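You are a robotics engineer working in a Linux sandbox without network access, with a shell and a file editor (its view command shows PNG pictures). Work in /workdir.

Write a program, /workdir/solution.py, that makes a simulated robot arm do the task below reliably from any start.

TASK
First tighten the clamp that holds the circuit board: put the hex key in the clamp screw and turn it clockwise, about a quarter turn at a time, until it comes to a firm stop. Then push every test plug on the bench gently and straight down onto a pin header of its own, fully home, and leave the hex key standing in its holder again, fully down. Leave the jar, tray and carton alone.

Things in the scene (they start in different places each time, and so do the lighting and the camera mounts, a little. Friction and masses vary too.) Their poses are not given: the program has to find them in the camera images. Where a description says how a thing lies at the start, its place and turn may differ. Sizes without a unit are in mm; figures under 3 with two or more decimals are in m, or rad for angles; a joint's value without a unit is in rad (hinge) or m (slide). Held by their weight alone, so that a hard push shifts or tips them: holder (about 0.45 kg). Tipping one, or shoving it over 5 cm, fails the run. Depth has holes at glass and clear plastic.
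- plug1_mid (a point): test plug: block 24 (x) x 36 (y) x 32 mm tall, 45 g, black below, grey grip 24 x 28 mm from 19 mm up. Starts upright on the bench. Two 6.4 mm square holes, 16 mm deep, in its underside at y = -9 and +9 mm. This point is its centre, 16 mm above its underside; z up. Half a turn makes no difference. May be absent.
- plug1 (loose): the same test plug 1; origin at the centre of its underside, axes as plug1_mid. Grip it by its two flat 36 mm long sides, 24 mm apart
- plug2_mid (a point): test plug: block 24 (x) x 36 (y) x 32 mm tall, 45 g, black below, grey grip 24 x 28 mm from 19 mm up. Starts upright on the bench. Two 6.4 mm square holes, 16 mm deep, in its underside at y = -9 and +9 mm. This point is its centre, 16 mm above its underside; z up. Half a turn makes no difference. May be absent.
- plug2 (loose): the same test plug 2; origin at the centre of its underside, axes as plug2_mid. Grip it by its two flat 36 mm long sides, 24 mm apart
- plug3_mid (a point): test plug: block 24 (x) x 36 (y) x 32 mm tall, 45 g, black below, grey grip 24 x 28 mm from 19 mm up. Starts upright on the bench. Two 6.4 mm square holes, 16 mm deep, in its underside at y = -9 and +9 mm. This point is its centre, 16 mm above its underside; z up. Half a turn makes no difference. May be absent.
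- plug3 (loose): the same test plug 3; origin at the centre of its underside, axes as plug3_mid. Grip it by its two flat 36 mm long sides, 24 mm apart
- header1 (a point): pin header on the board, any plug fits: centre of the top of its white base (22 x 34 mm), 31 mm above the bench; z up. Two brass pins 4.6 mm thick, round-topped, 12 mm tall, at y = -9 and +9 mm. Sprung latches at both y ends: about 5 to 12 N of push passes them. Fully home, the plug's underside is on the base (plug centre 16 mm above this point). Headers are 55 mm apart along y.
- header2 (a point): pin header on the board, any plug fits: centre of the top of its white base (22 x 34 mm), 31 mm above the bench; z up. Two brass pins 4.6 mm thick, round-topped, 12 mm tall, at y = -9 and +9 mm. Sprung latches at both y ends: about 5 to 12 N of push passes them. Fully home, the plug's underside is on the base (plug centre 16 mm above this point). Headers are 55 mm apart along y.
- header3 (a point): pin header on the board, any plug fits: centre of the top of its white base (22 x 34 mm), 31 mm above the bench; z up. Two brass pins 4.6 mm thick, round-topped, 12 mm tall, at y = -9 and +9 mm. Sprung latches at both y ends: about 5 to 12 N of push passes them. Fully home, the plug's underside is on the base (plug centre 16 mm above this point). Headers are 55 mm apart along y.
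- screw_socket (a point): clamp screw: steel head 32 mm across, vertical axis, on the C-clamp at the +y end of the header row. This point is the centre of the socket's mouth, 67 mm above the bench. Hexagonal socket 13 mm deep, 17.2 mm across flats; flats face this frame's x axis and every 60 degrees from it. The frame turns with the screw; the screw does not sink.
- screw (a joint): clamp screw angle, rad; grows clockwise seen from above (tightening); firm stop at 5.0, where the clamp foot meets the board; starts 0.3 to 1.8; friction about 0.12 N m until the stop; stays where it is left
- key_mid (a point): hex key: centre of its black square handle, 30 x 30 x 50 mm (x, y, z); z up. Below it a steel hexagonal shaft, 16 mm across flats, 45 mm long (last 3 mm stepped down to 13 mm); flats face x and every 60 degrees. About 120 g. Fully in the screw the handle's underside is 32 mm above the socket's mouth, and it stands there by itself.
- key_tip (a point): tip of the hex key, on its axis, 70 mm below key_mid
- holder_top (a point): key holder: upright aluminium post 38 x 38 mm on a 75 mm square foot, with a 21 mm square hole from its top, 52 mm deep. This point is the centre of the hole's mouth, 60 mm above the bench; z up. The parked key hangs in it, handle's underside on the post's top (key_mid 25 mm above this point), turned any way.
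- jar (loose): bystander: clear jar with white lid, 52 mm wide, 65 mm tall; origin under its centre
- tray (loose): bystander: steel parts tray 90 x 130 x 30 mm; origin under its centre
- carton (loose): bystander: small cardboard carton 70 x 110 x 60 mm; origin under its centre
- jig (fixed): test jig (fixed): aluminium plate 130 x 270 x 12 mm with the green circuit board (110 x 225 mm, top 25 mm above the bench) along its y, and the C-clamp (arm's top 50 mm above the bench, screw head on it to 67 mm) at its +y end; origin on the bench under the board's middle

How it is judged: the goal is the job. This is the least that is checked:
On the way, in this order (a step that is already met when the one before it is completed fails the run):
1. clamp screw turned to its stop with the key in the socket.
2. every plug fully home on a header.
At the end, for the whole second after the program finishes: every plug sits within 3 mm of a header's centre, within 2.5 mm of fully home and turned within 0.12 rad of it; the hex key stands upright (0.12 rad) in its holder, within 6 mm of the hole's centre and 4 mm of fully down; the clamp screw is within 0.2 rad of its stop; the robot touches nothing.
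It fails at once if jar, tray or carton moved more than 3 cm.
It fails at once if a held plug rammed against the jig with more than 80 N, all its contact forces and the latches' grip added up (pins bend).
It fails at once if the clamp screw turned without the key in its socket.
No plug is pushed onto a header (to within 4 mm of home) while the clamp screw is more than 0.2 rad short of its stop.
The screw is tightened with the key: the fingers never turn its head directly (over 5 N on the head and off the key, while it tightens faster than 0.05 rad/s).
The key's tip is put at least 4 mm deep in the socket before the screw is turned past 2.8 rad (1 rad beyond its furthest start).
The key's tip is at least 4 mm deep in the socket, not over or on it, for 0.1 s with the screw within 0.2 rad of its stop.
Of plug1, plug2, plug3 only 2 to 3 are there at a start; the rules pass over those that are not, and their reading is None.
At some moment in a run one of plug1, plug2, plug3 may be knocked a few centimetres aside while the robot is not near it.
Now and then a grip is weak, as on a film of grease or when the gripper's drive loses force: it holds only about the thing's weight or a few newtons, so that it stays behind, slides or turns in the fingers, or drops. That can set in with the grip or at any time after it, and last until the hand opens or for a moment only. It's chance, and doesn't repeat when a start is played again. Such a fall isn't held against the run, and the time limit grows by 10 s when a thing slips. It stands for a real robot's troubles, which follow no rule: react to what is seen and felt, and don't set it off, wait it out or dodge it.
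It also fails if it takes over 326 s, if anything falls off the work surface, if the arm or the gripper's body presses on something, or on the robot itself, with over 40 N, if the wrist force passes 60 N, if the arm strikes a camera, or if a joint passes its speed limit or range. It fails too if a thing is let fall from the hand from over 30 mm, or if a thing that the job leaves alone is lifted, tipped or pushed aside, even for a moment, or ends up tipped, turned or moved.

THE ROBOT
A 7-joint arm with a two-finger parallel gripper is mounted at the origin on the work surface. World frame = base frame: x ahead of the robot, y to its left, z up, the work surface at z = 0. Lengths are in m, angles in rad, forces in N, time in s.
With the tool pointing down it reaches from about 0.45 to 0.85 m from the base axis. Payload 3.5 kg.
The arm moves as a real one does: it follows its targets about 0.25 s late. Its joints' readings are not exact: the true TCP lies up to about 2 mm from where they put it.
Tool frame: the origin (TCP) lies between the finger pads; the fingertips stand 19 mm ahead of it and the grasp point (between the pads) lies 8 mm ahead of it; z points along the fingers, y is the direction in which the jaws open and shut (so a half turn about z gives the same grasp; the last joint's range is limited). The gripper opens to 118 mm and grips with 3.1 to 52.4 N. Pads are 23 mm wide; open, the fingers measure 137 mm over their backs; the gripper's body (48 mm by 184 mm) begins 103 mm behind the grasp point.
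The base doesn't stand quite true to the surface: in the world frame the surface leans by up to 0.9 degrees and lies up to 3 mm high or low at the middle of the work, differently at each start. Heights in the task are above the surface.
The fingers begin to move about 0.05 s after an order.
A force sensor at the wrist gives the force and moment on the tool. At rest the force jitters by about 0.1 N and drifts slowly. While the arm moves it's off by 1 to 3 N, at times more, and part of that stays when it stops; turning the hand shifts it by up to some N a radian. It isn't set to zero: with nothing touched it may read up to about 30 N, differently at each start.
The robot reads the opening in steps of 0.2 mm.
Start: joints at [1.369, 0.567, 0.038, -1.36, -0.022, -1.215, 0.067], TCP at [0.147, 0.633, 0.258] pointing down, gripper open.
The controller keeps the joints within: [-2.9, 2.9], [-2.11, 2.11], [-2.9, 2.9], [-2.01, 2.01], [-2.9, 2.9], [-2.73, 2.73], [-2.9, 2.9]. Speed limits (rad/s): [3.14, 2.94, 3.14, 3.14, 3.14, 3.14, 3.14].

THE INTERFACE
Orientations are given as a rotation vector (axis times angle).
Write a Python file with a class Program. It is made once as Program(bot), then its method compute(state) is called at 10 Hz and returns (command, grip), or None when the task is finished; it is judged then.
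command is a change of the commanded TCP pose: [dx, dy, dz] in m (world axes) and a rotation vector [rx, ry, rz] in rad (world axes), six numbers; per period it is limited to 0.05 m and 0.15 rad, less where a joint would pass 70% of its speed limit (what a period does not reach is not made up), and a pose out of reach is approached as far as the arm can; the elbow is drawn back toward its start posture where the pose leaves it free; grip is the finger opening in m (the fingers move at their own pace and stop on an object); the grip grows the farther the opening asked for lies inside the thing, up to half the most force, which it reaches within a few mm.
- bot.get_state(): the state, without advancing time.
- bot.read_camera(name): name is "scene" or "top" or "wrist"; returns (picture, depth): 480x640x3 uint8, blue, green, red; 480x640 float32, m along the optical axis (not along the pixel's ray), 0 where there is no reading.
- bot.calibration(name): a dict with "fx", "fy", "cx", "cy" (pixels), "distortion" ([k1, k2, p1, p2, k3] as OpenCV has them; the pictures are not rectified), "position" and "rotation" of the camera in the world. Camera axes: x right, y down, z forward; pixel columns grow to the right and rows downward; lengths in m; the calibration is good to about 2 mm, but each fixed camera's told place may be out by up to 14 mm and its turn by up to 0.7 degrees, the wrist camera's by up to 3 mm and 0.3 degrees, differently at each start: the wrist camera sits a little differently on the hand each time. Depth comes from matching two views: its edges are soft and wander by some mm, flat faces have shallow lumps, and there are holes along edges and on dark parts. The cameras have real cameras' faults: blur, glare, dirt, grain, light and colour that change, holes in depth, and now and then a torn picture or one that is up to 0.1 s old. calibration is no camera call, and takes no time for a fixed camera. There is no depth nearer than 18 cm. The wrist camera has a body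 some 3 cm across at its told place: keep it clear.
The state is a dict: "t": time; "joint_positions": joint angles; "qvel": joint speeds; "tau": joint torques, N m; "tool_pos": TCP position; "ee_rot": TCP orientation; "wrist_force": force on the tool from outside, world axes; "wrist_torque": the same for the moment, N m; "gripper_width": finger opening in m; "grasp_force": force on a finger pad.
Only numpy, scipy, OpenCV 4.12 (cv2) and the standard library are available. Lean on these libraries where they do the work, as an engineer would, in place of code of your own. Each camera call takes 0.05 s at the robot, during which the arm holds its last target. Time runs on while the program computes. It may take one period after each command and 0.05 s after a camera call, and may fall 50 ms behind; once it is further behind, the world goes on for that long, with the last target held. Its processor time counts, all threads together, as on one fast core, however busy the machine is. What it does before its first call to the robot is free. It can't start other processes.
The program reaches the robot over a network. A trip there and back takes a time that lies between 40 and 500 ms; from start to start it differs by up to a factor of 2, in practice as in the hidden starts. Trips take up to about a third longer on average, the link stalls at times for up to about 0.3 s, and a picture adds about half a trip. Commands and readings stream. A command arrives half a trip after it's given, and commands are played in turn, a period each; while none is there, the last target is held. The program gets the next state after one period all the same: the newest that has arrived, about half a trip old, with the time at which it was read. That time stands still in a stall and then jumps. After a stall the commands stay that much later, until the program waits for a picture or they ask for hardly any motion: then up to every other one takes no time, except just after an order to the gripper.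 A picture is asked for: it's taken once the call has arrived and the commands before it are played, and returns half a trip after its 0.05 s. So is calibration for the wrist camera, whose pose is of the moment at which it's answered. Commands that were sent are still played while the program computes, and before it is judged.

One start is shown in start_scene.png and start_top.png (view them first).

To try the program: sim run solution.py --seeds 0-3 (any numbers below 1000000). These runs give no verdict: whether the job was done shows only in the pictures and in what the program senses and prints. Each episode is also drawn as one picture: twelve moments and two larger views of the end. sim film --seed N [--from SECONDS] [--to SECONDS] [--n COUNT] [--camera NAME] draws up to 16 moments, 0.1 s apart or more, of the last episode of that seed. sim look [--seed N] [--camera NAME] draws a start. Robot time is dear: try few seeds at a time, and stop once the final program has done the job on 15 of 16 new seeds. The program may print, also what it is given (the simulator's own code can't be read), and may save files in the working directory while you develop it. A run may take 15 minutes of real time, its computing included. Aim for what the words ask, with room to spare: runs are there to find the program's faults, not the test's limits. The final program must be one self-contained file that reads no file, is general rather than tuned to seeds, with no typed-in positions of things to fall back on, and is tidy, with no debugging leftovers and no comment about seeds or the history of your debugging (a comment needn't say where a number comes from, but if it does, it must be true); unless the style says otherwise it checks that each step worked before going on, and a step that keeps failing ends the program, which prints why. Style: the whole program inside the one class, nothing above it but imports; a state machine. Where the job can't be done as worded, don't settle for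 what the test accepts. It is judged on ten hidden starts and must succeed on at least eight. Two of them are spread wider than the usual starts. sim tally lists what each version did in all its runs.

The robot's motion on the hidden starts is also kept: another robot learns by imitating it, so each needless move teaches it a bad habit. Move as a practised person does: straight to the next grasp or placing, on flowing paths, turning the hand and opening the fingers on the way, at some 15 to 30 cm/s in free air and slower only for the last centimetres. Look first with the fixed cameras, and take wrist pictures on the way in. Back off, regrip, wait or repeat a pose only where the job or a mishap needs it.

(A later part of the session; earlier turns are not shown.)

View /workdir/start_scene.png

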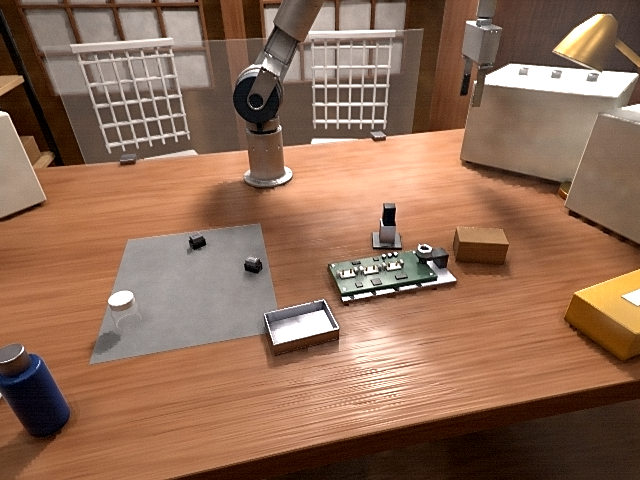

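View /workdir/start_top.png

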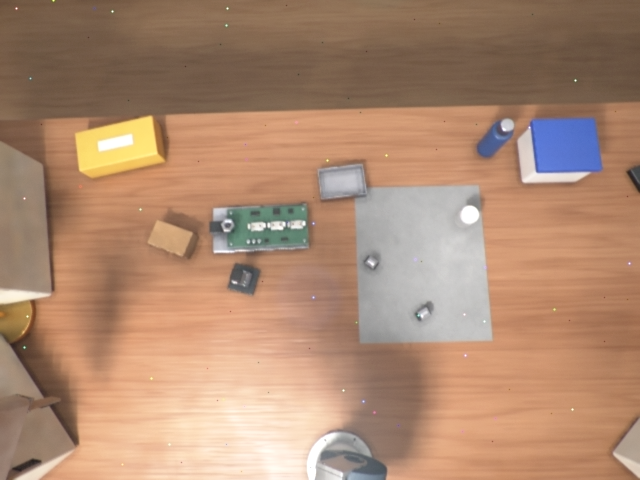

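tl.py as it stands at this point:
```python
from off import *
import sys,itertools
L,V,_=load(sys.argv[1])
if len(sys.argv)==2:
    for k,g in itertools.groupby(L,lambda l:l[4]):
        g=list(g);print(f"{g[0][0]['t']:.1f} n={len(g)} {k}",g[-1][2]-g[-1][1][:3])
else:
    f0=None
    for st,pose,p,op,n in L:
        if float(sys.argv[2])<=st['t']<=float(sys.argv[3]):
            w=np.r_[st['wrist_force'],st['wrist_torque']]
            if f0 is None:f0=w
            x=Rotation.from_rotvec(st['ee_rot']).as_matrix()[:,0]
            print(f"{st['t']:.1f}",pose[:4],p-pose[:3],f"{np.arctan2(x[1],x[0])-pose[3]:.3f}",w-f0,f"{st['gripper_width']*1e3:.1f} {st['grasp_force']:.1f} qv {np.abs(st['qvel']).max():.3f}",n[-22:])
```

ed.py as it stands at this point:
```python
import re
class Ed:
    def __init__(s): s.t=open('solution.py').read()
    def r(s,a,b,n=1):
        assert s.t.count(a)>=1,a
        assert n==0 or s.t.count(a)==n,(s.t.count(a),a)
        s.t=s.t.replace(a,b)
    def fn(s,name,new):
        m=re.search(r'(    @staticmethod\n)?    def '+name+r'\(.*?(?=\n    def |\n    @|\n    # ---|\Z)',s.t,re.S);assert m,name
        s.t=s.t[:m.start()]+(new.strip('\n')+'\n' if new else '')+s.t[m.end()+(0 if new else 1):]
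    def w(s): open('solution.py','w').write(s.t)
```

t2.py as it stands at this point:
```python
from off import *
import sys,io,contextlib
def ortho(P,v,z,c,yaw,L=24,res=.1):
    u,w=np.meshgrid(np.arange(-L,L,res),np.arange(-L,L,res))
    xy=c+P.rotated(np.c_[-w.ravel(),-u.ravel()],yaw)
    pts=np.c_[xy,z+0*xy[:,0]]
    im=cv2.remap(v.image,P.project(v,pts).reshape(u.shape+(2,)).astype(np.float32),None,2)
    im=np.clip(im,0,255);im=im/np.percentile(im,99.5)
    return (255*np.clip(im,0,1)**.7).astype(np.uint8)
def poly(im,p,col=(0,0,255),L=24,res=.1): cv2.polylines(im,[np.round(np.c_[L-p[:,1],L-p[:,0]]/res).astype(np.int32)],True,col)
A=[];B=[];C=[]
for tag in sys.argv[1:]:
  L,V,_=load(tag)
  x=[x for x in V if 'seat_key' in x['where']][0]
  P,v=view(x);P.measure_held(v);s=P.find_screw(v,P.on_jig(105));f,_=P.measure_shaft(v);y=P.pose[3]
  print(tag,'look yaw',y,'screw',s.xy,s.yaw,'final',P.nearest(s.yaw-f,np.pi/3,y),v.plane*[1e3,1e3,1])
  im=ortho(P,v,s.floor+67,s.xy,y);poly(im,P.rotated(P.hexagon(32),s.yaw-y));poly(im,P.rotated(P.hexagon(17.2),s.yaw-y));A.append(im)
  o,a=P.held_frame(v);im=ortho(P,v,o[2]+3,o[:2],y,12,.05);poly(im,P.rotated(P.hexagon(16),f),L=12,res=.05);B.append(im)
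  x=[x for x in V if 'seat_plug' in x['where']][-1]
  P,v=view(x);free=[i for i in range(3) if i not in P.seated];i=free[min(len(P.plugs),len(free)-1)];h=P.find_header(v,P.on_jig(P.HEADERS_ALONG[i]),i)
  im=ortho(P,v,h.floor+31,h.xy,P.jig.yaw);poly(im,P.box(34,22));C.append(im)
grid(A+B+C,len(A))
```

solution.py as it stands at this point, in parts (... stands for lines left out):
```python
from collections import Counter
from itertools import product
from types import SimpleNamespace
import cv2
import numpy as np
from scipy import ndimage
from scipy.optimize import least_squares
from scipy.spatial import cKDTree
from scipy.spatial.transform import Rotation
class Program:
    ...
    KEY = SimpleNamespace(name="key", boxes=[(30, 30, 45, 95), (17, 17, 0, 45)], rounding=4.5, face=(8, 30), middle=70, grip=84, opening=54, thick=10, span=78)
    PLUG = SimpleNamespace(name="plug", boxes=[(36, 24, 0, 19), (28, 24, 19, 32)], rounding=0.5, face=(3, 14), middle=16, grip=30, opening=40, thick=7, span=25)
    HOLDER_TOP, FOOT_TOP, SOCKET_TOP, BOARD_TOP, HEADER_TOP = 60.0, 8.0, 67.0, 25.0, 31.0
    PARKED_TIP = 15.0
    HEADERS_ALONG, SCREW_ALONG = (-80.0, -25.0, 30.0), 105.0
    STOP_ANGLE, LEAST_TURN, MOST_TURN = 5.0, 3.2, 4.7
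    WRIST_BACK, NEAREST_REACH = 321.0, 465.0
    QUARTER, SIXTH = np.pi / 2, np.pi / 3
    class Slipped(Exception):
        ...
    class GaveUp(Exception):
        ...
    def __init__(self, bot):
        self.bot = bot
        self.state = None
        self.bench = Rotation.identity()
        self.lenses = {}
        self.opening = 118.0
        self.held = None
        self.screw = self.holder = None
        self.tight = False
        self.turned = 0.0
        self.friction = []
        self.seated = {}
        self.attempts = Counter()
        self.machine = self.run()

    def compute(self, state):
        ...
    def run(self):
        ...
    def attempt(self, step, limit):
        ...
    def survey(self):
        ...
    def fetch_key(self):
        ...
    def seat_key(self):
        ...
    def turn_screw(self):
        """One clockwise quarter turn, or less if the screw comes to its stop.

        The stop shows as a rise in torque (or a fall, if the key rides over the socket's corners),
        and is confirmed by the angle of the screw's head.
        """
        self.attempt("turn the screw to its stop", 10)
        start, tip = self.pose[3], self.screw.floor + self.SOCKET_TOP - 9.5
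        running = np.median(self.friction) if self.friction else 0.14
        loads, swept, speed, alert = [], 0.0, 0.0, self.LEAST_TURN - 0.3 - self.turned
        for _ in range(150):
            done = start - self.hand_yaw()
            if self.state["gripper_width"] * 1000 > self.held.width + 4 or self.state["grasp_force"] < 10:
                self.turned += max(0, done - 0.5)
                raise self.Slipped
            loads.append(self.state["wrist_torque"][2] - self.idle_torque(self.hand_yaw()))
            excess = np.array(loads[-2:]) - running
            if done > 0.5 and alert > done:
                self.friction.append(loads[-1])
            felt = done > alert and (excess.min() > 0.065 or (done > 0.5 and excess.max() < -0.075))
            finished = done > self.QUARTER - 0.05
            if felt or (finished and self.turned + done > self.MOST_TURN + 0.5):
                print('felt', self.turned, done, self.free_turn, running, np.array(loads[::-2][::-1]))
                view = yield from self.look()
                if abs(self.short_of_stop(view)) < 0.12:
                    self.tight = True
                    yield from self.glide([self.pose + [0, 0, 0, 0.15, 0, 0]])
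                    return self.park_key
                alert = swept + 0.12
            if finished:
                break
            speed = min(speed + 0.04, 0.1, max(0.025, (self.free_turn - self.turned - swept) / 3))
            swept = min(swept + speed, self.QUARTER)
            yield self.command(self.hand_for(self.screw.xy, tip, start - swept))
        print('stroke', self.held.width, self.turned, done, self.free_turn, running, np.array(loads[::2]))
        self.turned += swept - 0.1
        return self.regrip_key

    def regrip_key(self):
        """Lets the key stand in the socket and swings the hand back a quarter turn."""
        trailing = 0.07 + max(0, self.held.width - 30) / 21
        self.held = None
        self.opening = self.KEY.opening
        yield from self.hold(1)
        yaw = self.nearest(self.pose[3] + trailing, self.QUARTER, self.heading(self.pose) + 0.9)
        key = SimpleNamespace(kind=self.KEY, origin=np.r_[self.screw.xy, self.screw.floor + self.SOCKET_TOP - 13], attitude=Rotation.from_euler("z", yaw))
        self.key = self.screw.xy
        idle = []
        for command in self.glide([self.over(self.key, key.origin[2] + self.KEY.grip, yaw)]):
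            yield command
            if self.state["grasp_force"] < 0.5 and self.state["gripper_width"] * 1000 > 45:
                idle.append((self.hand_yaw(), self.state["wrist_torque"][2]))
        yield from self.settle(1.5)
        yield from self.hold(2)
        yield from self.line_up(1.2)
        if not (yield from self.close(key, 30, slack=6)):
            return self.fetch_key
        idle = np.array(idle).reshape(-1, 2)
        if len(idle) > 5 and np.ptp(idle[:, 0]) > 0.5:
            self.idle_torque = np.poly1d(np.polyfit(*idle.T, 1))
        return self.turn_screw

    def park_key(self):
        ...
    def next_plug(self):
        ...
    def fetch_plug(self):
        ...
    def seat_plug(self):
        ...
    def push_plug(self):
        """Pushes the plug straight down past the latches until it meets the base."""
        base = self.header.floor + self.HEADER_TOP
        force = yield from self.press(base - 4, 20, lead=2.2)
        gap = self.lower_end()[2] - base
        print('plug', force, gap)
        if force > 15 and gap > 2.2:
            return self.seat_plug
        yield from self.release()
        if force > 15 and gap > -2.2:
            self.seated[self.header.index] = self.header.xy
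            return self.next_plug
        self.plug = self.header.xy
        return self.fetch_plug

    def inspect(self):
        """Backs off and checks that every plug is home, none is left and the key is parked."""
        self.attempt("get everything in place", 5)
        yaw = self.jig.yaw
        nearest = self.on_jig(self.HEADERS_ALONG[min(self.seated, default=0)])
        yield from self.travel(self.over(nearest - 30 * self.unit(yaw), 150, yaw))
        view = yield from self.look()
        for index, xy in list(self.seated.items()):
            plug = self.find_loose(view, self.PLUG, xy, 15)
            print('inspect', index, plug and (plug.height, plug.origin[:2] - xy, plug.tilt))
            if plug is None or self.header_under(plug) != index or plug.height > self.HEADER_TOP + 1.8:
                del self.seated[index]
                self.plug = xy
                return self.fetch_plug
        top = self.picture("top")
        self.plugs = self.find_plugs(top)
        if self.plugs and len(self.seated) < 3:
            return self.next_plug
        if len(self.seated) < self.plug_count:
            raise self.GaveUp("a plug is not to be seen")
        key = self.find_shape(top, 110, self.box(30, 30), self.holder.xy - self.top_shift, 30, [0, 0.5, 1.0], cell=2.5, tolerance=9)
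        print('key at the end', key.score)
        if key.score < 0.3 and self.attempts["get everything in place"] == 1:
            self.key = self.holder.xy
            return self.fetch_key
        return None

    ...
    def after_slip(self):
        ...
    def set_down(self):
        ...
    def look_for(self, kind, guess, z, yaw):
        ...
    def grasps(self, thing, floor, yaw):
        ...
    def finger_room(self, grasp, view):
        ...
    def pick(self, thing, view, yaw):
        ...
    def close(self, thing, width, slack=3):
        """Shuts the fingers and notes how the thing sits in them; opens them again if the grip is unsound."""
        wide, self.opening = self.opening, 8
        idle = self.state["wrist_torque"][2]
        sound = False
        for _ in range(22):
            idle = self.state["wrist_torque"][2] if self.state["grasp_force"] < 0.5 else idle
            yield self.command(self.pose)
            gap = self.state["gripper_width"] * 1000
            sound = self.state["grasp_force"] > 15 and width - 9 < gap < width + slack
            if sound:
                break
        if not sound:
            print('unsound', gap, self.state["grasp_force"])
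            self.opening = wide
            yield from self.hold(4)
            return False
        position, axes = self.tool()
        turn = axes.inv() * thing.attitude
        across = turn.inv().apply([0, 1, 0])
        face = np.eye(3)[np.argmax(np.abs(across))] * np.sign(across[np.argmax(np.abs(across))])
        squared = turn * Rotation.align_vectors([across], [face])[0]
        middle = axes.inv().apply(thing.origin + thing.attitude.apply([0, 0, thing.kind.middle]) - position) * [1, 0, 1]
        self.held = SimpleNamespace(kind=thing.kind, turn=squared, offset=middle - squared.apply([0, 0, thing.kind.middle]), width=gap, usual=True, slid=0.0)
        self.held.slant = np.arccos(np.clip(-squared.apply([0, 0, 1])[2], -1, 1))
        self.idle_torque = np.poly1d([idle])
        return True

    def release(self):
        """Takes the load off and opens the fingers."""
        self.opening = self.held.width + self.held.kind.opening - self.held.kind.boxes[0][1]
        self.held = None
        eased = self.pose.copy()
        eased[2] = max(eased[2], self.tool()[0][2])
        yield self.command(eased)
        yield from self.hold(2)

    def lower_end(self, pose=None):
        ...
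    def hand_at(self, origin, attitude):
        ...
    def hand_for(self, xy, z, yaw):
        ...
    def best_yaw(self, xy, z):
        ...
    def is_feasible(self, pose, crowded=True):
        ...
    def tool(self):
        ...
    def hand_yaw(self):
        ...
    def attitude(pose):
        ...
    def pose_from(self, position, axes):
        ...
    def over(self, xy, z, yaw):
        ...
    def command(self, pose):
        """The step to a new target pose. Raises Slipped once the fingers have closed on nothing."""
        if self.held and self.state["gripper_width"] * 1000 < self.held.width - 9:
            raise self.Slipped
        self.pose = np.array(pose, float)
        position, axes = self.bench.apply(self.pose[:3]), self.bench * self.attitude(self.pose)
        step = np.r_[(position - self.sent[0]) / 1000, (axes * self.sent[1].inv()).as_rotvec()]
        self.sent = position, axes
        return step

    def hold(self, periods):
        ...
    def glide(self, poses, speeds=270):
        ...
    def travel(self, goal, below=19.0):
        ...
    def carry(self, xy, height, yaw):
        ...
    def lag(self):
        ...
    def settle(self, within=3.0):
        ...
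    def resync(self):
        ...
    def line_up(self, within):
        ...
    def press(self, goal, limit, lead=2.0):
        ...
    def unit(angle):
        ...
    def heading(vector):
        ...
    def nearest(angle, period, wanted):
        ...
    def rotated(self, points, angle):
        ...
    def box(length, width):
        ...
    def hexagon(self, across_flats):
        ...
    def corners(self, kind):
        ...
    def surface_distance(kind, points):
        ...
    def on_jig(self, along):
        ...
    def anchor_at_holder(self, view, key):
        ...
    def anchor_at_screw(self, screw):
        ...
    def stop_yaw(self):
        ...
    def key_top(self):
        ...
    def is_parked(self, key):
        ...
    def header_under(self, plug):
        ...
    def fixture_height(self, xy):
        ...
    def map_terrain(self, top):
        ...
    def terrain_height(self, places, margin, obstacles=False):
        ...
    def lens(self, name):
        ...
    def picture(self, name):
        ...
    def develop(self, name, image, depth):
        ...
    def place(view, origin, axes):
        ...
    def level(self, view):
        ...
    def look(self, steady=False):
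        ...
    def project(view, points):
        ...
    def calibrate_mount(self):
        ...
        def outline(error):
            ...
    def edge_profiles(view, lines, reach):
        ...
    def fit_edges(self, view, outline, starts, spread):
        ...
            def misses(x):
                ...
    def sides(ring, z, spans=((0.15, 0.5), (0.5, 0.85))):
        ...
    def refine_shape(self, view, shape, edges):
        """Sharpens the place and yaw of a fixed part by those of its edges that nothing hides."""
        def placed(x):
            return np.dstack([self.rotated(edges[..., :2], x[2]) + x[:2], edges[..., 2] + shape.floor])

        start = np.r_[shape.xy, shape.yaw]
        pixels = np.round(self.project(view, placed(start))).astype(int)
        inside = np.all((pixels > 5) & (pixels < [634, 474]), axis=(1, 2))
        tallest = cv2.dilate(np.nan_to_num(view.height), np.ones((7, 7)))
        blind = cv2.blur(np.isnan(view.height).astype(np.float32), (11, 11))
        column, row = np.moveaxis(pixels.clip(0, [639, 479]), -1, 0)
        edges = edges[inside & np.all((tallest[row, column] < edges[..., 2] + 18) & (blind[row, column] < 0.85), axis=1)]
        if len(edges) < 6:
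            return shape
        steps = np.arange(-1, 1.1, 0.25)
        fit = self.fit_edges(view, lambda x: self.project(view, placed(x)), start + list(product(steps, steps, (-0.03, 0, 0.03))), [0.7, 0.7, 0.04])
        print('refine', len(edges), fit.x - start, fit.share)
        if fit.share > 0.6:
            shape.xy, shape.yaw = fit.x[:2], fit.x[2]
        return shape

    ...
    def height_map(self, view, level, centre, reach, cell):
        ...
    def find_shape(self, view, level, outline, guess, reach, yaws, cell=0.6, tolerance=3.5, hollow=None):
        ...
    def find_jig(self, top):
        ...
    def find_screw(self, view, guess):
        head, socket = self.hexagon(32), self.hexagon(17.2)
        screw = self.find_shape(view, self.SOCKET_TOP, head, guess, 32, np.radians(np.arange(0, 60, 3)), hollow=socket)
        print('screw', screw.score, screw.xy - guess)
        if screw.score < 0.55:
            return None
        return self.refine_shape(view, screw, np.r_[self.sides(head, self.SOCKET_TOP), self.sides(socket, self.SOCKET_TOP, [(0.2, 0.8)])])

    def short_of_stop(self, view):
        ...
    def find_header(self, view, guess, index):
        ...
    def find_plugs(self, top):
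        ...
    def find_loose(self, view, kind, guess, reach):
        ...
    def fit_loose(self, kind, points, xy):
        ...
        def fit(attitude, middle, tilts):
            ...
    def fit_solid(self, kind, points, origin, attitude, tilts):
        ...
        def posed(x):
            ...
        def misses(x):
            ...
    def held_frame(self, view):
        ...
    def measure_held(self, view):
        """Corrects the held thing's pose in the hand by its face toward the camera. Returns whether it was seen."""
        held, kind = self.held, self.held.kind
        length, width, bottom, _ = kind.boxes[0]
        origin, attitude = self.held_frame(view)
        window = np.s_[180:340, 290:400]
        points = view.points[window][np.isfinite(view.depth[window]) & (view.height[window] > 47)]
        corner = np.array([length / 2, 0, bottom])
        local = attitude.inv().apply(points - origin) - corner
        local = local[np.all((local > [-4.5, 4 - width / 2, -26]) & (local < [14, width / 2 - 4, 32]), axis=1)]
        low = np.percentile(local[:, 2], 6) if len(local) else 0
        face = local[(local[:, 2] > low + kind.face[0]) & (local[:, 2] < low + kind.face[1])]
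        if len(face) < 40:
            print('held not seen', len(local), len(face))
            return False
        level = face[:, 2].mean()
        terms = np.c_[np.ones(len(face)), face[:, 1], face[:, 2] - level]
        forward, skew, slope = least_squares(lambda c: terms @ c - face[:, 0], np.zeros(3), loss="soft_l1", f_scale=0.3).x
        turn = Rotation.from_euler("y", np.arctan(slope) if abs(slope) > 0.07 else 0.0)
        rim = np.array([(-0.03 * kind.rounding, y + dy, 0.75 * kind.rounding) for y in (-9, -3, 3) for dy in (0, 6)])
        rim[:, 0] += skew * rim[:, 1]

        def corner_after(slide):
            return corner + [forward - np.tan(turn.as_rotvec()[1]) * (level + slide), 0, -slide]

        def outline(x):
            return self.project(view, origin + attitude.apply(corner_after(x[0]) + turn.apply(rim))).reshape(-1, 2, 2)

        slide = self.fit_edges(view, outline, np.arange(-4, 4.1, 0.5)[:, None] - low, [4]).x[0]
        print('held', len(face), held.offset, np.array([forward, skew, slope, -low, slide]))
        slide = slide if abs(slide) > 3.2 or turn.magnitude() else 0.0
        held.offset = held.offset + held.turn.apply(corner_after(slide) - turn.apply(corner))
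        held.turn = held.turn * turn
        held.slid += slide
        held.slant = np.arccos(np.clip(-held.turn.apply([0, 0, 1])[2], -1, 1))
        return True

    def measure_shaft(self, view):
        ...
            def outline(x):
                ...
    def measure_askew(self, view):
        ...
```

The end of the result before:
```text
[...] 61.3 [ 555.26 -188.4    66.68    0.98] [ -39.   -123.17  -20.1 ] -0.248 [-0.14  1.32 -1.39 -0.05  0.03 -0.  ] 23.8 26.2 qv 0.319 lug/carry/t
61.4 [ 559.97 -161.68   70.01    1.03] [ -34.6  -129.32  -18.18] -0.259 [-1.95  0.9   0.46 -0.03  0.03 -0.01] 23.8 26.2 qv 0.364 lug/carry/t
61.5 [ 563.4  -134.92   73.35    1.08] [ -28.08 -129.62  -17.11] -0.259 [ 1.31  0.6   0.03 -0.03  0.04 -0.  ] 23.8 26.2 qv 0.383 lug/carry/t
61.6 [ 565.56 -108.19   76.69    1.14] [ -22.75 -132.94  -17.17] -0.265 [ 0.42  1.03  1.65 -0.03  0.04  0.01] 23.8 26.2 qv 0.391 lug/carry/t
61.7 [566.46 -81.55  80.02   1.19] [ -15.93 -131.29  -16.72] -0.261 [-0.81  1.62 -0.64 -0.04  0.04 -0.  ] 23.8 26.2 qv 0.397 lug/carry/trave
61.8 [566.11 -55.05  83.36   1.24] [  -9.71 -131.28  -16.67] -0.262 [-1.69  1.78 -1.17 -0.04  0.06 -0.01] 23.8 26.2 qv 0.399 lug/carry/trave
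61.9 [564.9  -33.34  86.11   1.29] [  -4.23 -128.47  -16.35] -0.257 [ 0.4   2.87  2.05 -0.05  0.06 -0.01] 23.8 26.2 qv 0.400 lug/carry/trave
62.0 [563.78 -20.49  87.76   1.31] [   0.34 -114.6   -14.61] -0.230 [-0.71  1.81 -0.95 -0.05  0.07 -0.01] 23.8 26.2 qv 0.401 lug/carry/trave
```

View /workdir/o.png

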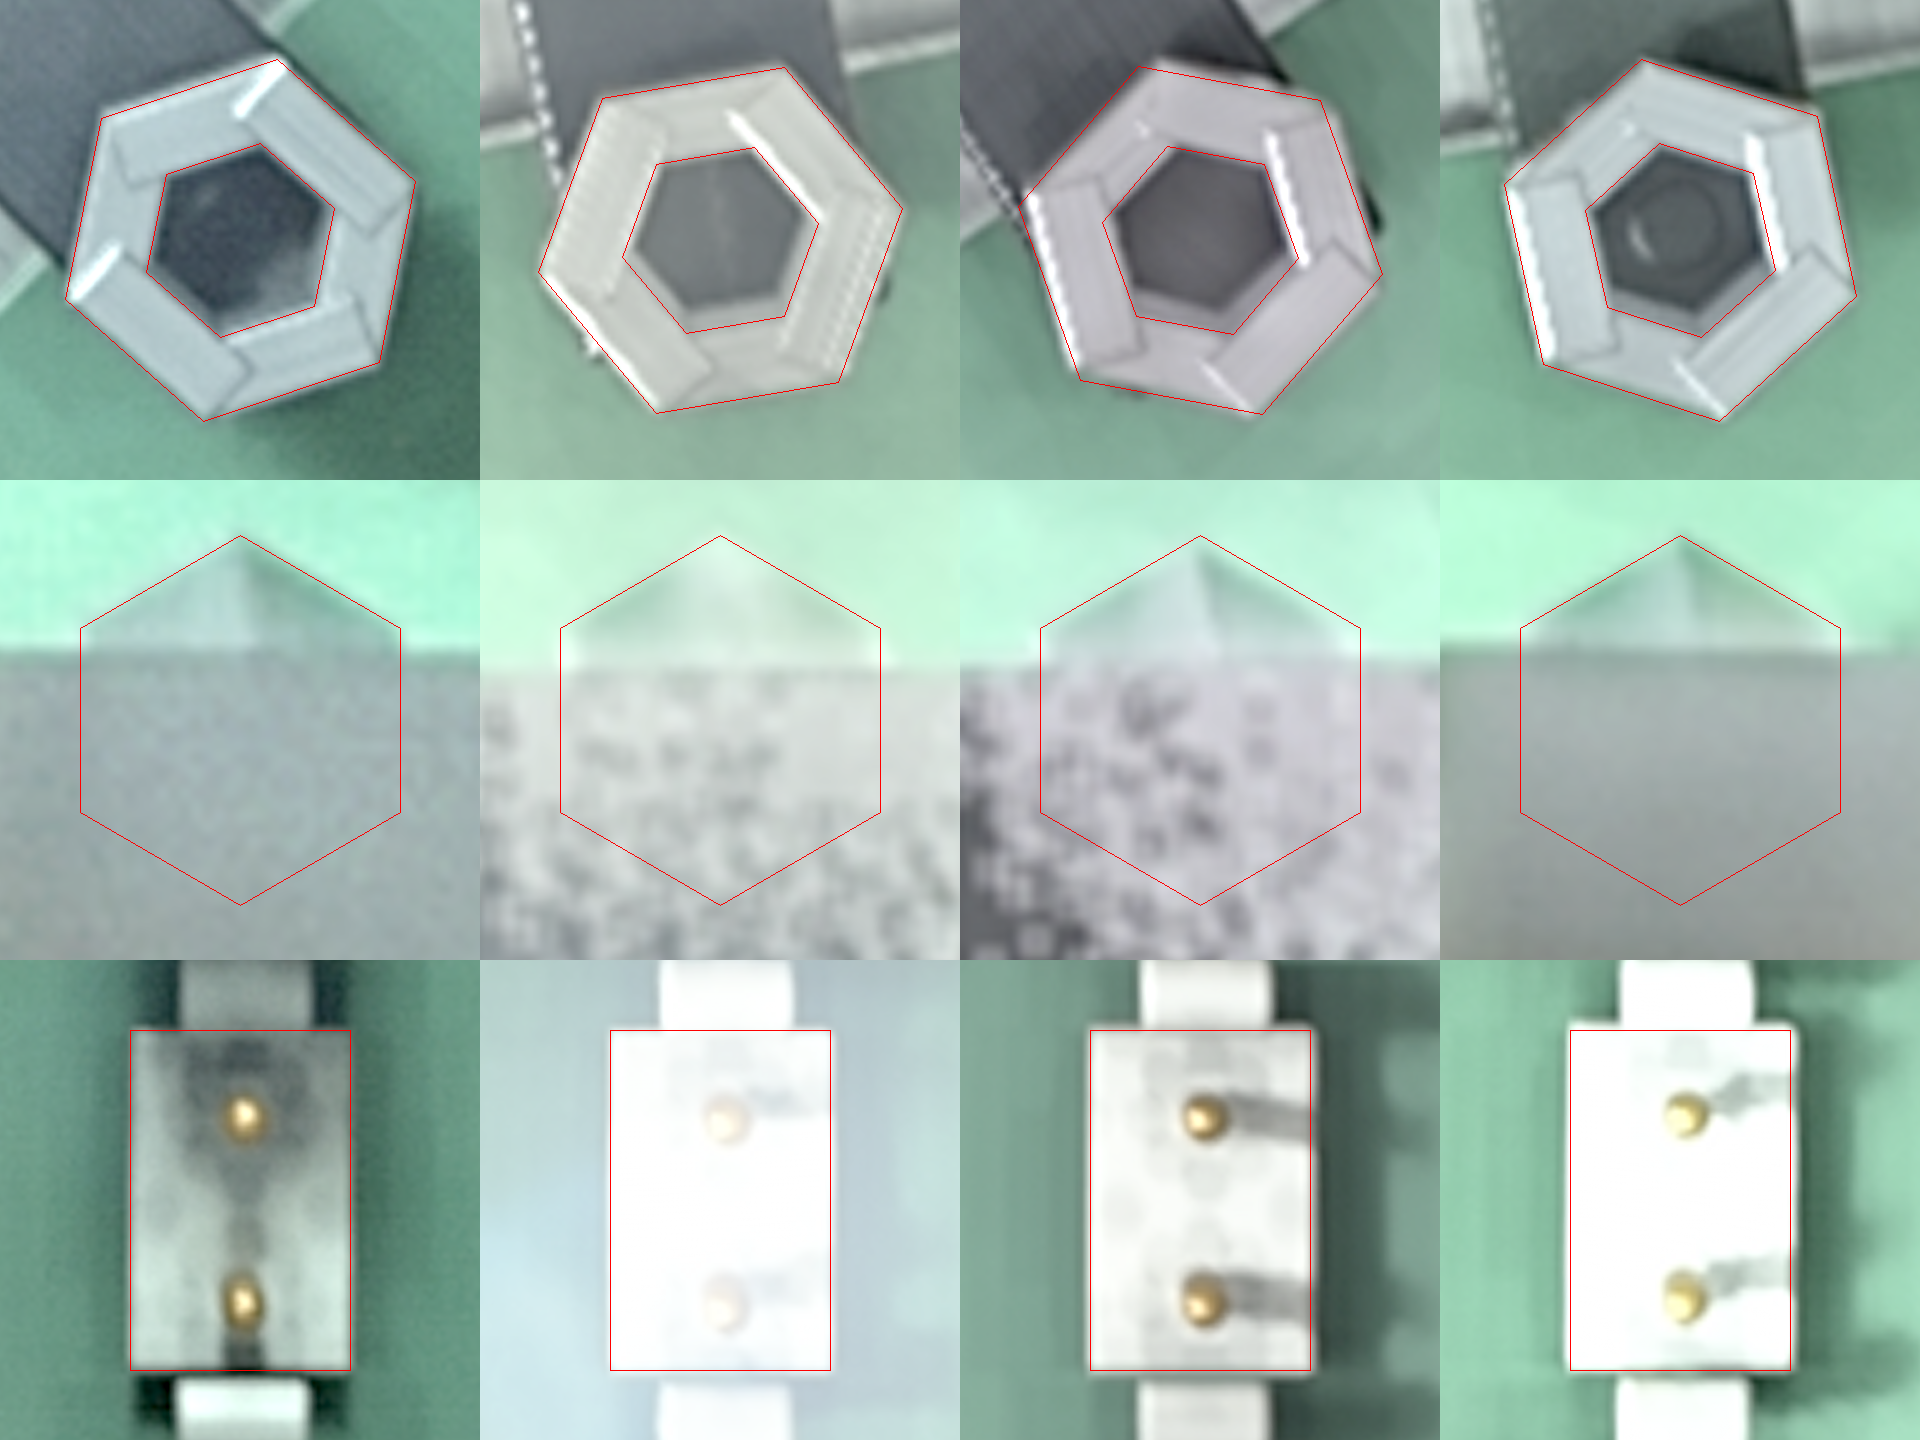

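```bash
cd /workdir; python3 tl.py c_3 64 69.6 | awk 'NR%2' | cut -c1-130; python3 tl.py c_3 | sed -n '1,16p;30,70p'
python3 - <<'E'
from ed import Ed
e=Ed()
e.r('''        self.attempts = Counter()
''','''        self.attempts = Counter()
        self.still, self.trim, self.trims = 0, np.zeros(3), []
''')
e.r('''        self.pose = np.array(pose, float)
        position, axes = self.bench.apply(self.pose[:3]), self.bench''','''        self.still = self.still + 1 if np.allclose(pose[[0, 1, 3]], self.pose[[0, 1, 3]]) else 0
        behind = self.lag()[0] * [1, 1, 0]
        if self.still > 7 and np.linalg.norm(behind) < 0.8:
            self.trims.append(behind + self.trim)
            self.trim = np.median(self.trims, axis=0) if len(self.trims) > 4 else self.trim
        self.pose = np.array(pose, float)
        position, axes = self.bench.apply(self.pose[:3] - self.trim), self.bench''')
e.r('"""The step to a new target pose. Raises Slipped once the fingers have closed on nothing."""','''"""The step to a new target pose, trimmed by the steady offset between target and arm.

        Raises Slipped once the fingers have closed on nothing.
        """''')
e.r('''        for _ in range(22):
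            idle = self.state["wrist_torque"][2] if self.state["grasp_force"] < 0.5 else idle
            yield self.command(self.pose)
            gap = self.state["gripper_width"] * 1000
''','''        for tick in range(18):
            if self.state["grasp_force"] < 0.5:
                idle = self.state["wrist_torque"][2]
            yield self.command(self.pose + [0, 0, 0.7 * (1 <= tick <= 3), 0, 0, 0])
            gap = self.state["gripper_width"] * 1000
''')
e.r('''        """Shuts the fingers and notes how the thing sits in them; opens them again if the grip is unsound."""''','''        """Shuts the fingers and notes how the thing sits in them; opens them again if the grip is unsound.

        The hand eases up meanwhile, so as not to press the thing onto what it stands on.
        """''')
e.r('eased[2] = max(eased[2], self.tool()[0][2])','eased[2] = max(eased[2], self.tool()[0][2] + 1)')
# refine with bloom
e.r('''        def placed(x):
            return np.dstack([self.rotated(edges[..., :2], x[2]) + x[:2], edges[..., 2] + shape.floor])

        start = np.r_[shape.xy, shape.yaw]''','''        def placed(x):
            along = edges[:, 1:, :2] - edges[:, :1, :2]
            outward = self.rotated(along / np.linalg.norm(along, axis=2, keepdims=True), -self.QUARTER)
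            return np.dstack([self.rotated(edges[..., :2] + x[3] * outward, x[2]) + x[:2], edges[..., 2] + shape.floor])

        start = np.r_[shape.xy, shape.yaw, 0]''')
e.r('list(product(steps, steps, (-0.03, 0, 0.03))), [0.7, 0.7, 0.04])','list(product(steps, steps, (-0.03, 0, 0.03), (-0.3, 0, 0.3))), [0.7, 0.7, 0.04, 0.4])')
e.r('that nothing hides."""','that nothing hides.\n\n        Glare makes a bright face look larger, so the outline may also grow evenly.\n        """')
e.r('''        return self.refine_shape(view, screw, np.r_[self.sides(head, self.SOCKET_TOP), self.sides(socket, self.SOCKET_TOP, [(0.2, 0.8)])])''','''        return self.refine_shape(view, screw, self.sides(head, self.SOCKET_TOP, ((0.1, 0.37), (0.37, 0.63), (0.63, 0.9))))''')
e.r("        slide = slide if abs(slide) > 3.2 or turn.magnitude() else 0.0\n","        by_depth = -low + 1.2 + kind.rounding / 2\n        slide = (slide + by_depth) / 2 if turn.magnitude() or abs(by_depth) > 3.2 and abs(slide) > 2.5 else 0.0\n")
e.r('''self.over(nearest - 30 * self.unit(yaw), 150, yaw)''','''self.over(nearest, self.screw.floor + 190, yaw)''')
e.r("trailing = 0.07 +","trailing = 0.14 +")
e.r("self.turned += swept - 0.1\n","self.turned += swept - 0.2\n        self.friction = np.median(engaged) if len(engaged) > 3 else self.friction\n")
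e.r("self.friction = []","self.friction = 0.14")
e.r("        running = np.median(self.friction) if self.friction else 0.14\n","")
e.r("loads, swept, speed, alert = [], 0.0, 0.0, self.LEAST_TURN - 0.3 - self.turned","loads, engaged, swept, speed = [], [], 0.0, 0.0\n        alert = self.LEAST_TURN - 0.3 - self.turned")
e.r("np.array(loads[-2:]) - running\n            if done > 0.5 and alert > done:\n                self.friction.append(loads[-1])","np.array(loads[-2:]) - (np.median(engaged) if len(engaged) > 8 else self.friction)\n            if done > 0.45:\n                engaged.append(loads[-1])")
e.r("self.free_turn, running,","self.free_turn, self.friction,",0)
e.r("self.press(base - 4, 20, lead=2.2)","self.press(base - 4 - abs(self.held.slid), 18, lead=2.2)")
e.r("if force > 15 and gap > 2.2","if force > 14 and gap > 2.2");e.r("if force > 15 and gap > -2.2","if force > 14 and gap > -2.2")
e.w()
E
python3 t2.py c_1 c_3 c_0 c_2 | grep -E "look yaw|refine"
```

```text
64.1 [571.91  18.36  73.85   1.32] [-1.87 -3.02  4.05] 0.002 [0. 0. 0. 0. 0. 0.] 23.8 26.2 qv 0.063 seat_plug/line_up
64.3 [571.91  18.36  73.15   1.32] [-0.59 -0.59  1.69] 0.000 [ 0.62  0.37 -0.55 -0.02  0.01  0.01] 23.8 26.2 qv 0.022 push_plug/pr
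64.5 [571.91  18.36  71.95   1.32] [-0.06 -0.16  2.2 ] -0.002 [ 0.62  0.15 -0.49 -0.01  0.01  0.01] 23.8 26.2 qv 0.019 push_plug/p
64.7 [571.91  18.36  71.43   1.32] [0.12 0.05 2.2 ] -0.001 [ 0.6   0.29 -0.4  -0.02  0.01  0.  ] 23.8 26.2 qv 0.018 push_plug/pres
64.9 [571.91  18.36  70.33   1.32] [0.09 0.13 2.2 ] -0.001 [ 0.54  0.05 -0.13 -0.03  0.01  0.  ] 23.8 26.2 qv 0.016 push_plug/pres
65.1 [571.91  18.36  69.61   1.32] [0.12 0.18 2.2 ] -0.000 [ 0.6   0.32 -0.29 -0.03  0.01  0.01] 23.8 26.2 qv 0.015 push_plug/pres
65.3 [571.91  18.36  68.65   1.32] [0.13 0.18 2.2 ] -0.000 [ 0.47  0.4  -0.65 -0.03  0.01  0.01] 23.8 26.2 qv 0.015 push_plug/pres
65.5 [571.91  18.36  67.77   1.32] [0.12 0.16 2.2 ] -0.000 [ 0.28  0.3  -0.55 -0.02  0.02  0.01] 23.8 26.2 qv 0.012 push_plug/pres
65.7 [571.91  18.36  66.99   1.32] [0.14 0.18 2.2 ] -0.000 [ 0.32  0.21 -0.36 -0.02  0.01 -0.01] 23.8 26.2 qv 0.012 push_plug/pres
65.9 [571.91  18.36  66.03   1.32] [0.1  0.17 2.2 ] -0.000 [ 0.43  0.17 -0.48 -0.02  0.01  0.  ] 23.8 26.2 qv 0.012 push_plug/pres
66.1 [571.91  18.36  65.24   1.32] [0.12 0.18 2.2 ] -0.000 [ 0.55  0.29 -0.97 -0.02  0.02  0.01] 23.8 26.2 qv 0.011 push_plug/pres
66.3 [571.91  18.36  64.39   1.32] [0.15 0.13 2.2 ] -0.000 [ 0.52  0.07 -0.08 -0.09  0.04  0.01] 23.8 26.2 qv 0.012 push_plug/pres
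66.5 [571.91  18.36  63.81   1.32] [0.25 0.03 2.2 ] -0.000 [-0.77 -0.03  5.69 -0.04  0.24  0.01] 23.8 26.2 qv 0.010 push_plug/pres
66.7 [571.91  18.36  63.19   1.32] [0.47 0.07 2.2 ] -0.000 [-0.32  0.19  5.76 -0.05  0.2   0.  ] 23.8 26.2 qv 0.009 push_plug/pres
66.9 [571.91  18.36  62.31   1.32] [0.55 0.08 2.2 ] -0.000 [ 0.06 -0.13  3.85 -0.12  0.04  0.  ] 23.8 26.2 qv 0.009 push_plug/pres
67.1 [571.91  18.36  61.41   1.32] [0.47 0.12 2.2 ] -0.000 [ 0.61 -0.12  2.18 -0.16 -0.09  0.01] 23.8 26.2 qv 0.009 push_plug/pres
67.3 [571.91  18.36  60.61   1.32] [0.33 0.15 2.2 ] -0.000 [ 0.99 -0.25  2.06 -0.17 -0.06  0.  ] 23.8 26.2 qv 0.008 push_plug/pres
67.5 [571.91  18.36  59.76   1.32] [0.3 0.2 2.2] -0.000 [ 0.02 -0.23  1.94 -0.17  0.03  0.02] 23.8 26.2 qv 0.008 push_plug/press
67.7 [571.91  18.36  58.92   1.32] [0.3  0.25 2.2 ] -0.000 [ 0.11 -0.49  1.84 -0.17  0.09  0.  ] 23.8 26.2 qv 0.009 push_plug/pres
67.9 [571.91  18.36  58.11   1.32] [0.37 0.23 2.2 ] -0.000 [ 0.07 -0.25  2.22 -0.17  0.13  0.01] 23.8 26.2 qv 0.009 push_plug/pres
68.1 [571.91  18.36  57.36   1.32] [0.46 0.19 2.2 ] -0.000 [-0.3  -0.25  2.34 -0.18  0.15  0.02] 23.8 26.2 qv 0.009 push_plug/pres
68.3 [571.91  18.36  56.55   1.32] [0.53 0.18 2.2 ] -0.000 [ 0.22 -0.7   2.21 -0.19  0.15 -0.  ] 23.8 26.2 qv 0.008 push_plug/pres
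68.5 [571.91  18.36  55.85   1.32] [0.61 0.19 2.2 ] -0.000 [-0.92  0.13 10.02 -0.02  0.37  0.01] 23.8 26.2 qv 0.006 push_plug/pres
68.7 [571.91  18.36  55.71   1.32] [0.62 0.19 2.35] -0.000 [-0.99  0.96 17.72  0.14  0.38  0.01] 23.8 26.2 qv 0.006 push_plug/pres
68.9 [571.91  18.36  58.05   1.32] [ 0.6   0.19 -0.03] 0.000 [-2.23  1.4  24.23  0.28  0.68 -0.  ] 23.8 26.2 qv 0.005 push_plug/re
69.1 [571.9   18.35  63.72   1.32] [ 1.17  0.43 -6.79] -0.001 [ 0.47  0.05 -0.76 -0.01  0.03  0.  ] 33.0 0.0 qv 0.024 inspect/trav
69.3 [571.29  15.67  93.25   1.32] [  1.57   3.4  -36.83] 0.000 [ 0.44  0.37  0.28 -0.02  0.01 -0.  ] 39.8 0.0 qv 0.003 inspect/tr
69.5 [567.04  -1.48 132.79   1.32] [  3.81  19.76 -75.8 ] -0.000 [ 0.43  0.2  -0.48 -0.02 -0.   -0.  ] 39.8 0.0 qv 0.110 inspect/t
0.8 n=20 fetch_key/look_for/travel/glide [-32.94  74.36  17.18]
2.9 n=4 fetch_key/look_for/look/resync/settle [-2.1   6.81  1.9 ]
3.6 n=9 fetch_key/pick/glide [ 1.2  -2.73 24.24]
4.6 n=3 fetch_key/pick/settle [ 0.21 -0.14  3.85]
4.9 n=4 fetch_key/pick/close [-0.41  1.09  0.36]
5.3 n=17 seat_key/carry/travel/glide [-57.51  74.03   1.71]
7.0 n=5 seat_key/look/resync/settle [-2.34  3.48  1.72]
7.5 n=2 seat_key/look/hold [0.05 0.63 0.22]
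8.0 n=7 seat_key/glide [ -7.11 -17.52  10.91]
8.7 n=6 seat_key/line_up [-0.89 -1.73  0.57]
9.3 n=38 seat_key/press [0.23 0.23 0.83]
13.1 n=21 turn_screw [ 0.02  0.62 -2.56]
15.2 n=1 regrip_key/hold [ 0.02  0.64 -2.55]
15.3 n=16 regrip_key/glide [-1.05 -0.72  0.18]
16.8 n=6 regrip_key/settle [-0.57 -0.36 -0.57]
17.5 n=2 regrip_key/hold [-0.2  -1.36 -0.54]
32.6 n=7 park_key/glide [-18.67   3.48  15.39]
33.4 n=3 park_key/line_up [-2.09 -0.57  3.02]
33.7 n=27 park_key/press [0.09 0.22 0.85]
36.4 n=9 park_key/glide [ 0.45 -0.25 17.68]
37.3 n=22 park_key/press [0.14 0.16 2.  ]
39.5 n=1 park_key/release [0.16 0.17 0.  ]
39.6 n=2 park_key/release/hold [ 0.16  0.15 -0.08]
40.2 n=27 fetch_plug/look_for/travel/glide [61.81 62.69 11.43]
42.9 n=6 fetch_plug/look_for/look/resync/settle [4.41 1.7  2.79]
43.8 n=19 fetch_plug/pick/glide [-5.93 -3.08 39.46]
45.7 n=5 fetch_plug/pick/settle [ 1.41 -0.25  3.81]
46.2 n=4 fetch_plug/pick/close [0.36 0.04 0.4 ]
46.6 n=23 seat_plug/carry/travel/glide [-36.23 -81.57  -6.22]
48.9 n=6 seat_plug/look/resync/settle [-0.67 -4.23  2.6 ]
49.5 n=2 seat_plug/look/hold [0.36 0.87 0.01]
50.0 n=8 seat_plug/glide [ -0.57 -13.53   9.  ]
50.8 n=4 seat_plug/line_up [-1.08 -0.84  1.  ]
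51.2 n=46 push_plug/press [0.06 0.13 2.35]
55.8 n=1 push_plug/release [-0.1   0.22  0.  ]
55.9 n=2 push_plug/release/hold [-0.08  0.2   0.  ]
56.1 n=21 fetch_plug/look_for/travel/glide [51.02 88.8   1.76]
58.2 n=5 fetch_plug/look_for/look/resync/settle [2.67 3.56 2.79]
59.0 n=9 fetch_plug/pick/glide [-2.87 -2.07 29.32]
59.9 n=3 fetch_plug/pick/settle [0.26 0.84 4.86]
60.2 n=4 fetch_plug/pick/close [0.27 0.13 0.54]
60.6 n=16 seat_plug/carry/travel/glide [  2.83 -94.51 -12.08]
62.2 n=5 seat_plug/look/resync/settle [ 1.05 -4.67 -0.65]
62.7 n=2 seat_plug/look/hold [-0.98  0.16 -0.12]
63.2 n=8 seat_plug/glide [ -3.95 -13.35   9.43]
64.0 n=3 seat_plug/line_up [-1.06 -1.25  2.08]
64.3 n=45 push_plug/press [0.62 0.19 2.35]
68.8 n=1 push_plug/release [0.62 0.19 0.  ]
68.9 n=2 push_plug/release/hold [ 0.59  0.19 -0.04]
69.1 n=7 inspect/travel/glide [  5.88  29.54 -75.59]
69.8 n=6 inspect/look/resync/settle [ 0.08  0.21 -0.05]
refine 18 [ 0.43  0.13 -0.03  0.09] 0.8888888888888888
c_1 look yaw 1.0518608605932656 screw [593.72 149.3 ] 0.33683636868457945 final 0.8604351442828783 [ 0.24 -0.32  8.54]
refine 10 [ 0.51 -0.77 -0.01  0.07] 1.0
refine 18 [ 0.09 -0.29  0.03  0.22] 0.8333333333333334
c_3 look yaw 1.1138119456585136 screw [617.5  196.87] 0.24049094965728418 final 0.7640897252555829 [-0.62 -0.13 -2.75]
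refine 10 [ 0.17 -0.78  0.03  0.25] 1.0
refine 18 [ 0.43  0.14 -0.05  0.12] 0.7777777777777778
c_0 look yaw 1.0209639437734106 screw [630.29 137.03] 0.7831133469120715 final 1.3067121225103704 [-0.65 -1.62 -8.87]
refine 10 [-0.1  -0.04 -0.01  0.29] 1.0
refine 18 [-0.43  0.19 -0.02  0.03] 0.8333333333333334
c_2 look yaw 1.125270474968362 screw [556.38 187.17] 0.8161128189490345 final 1.3397115945473335 [-1.41  2.66 11.26]
refine 10 [ 0.08  0.3  -0.    0.46] 1.0
```

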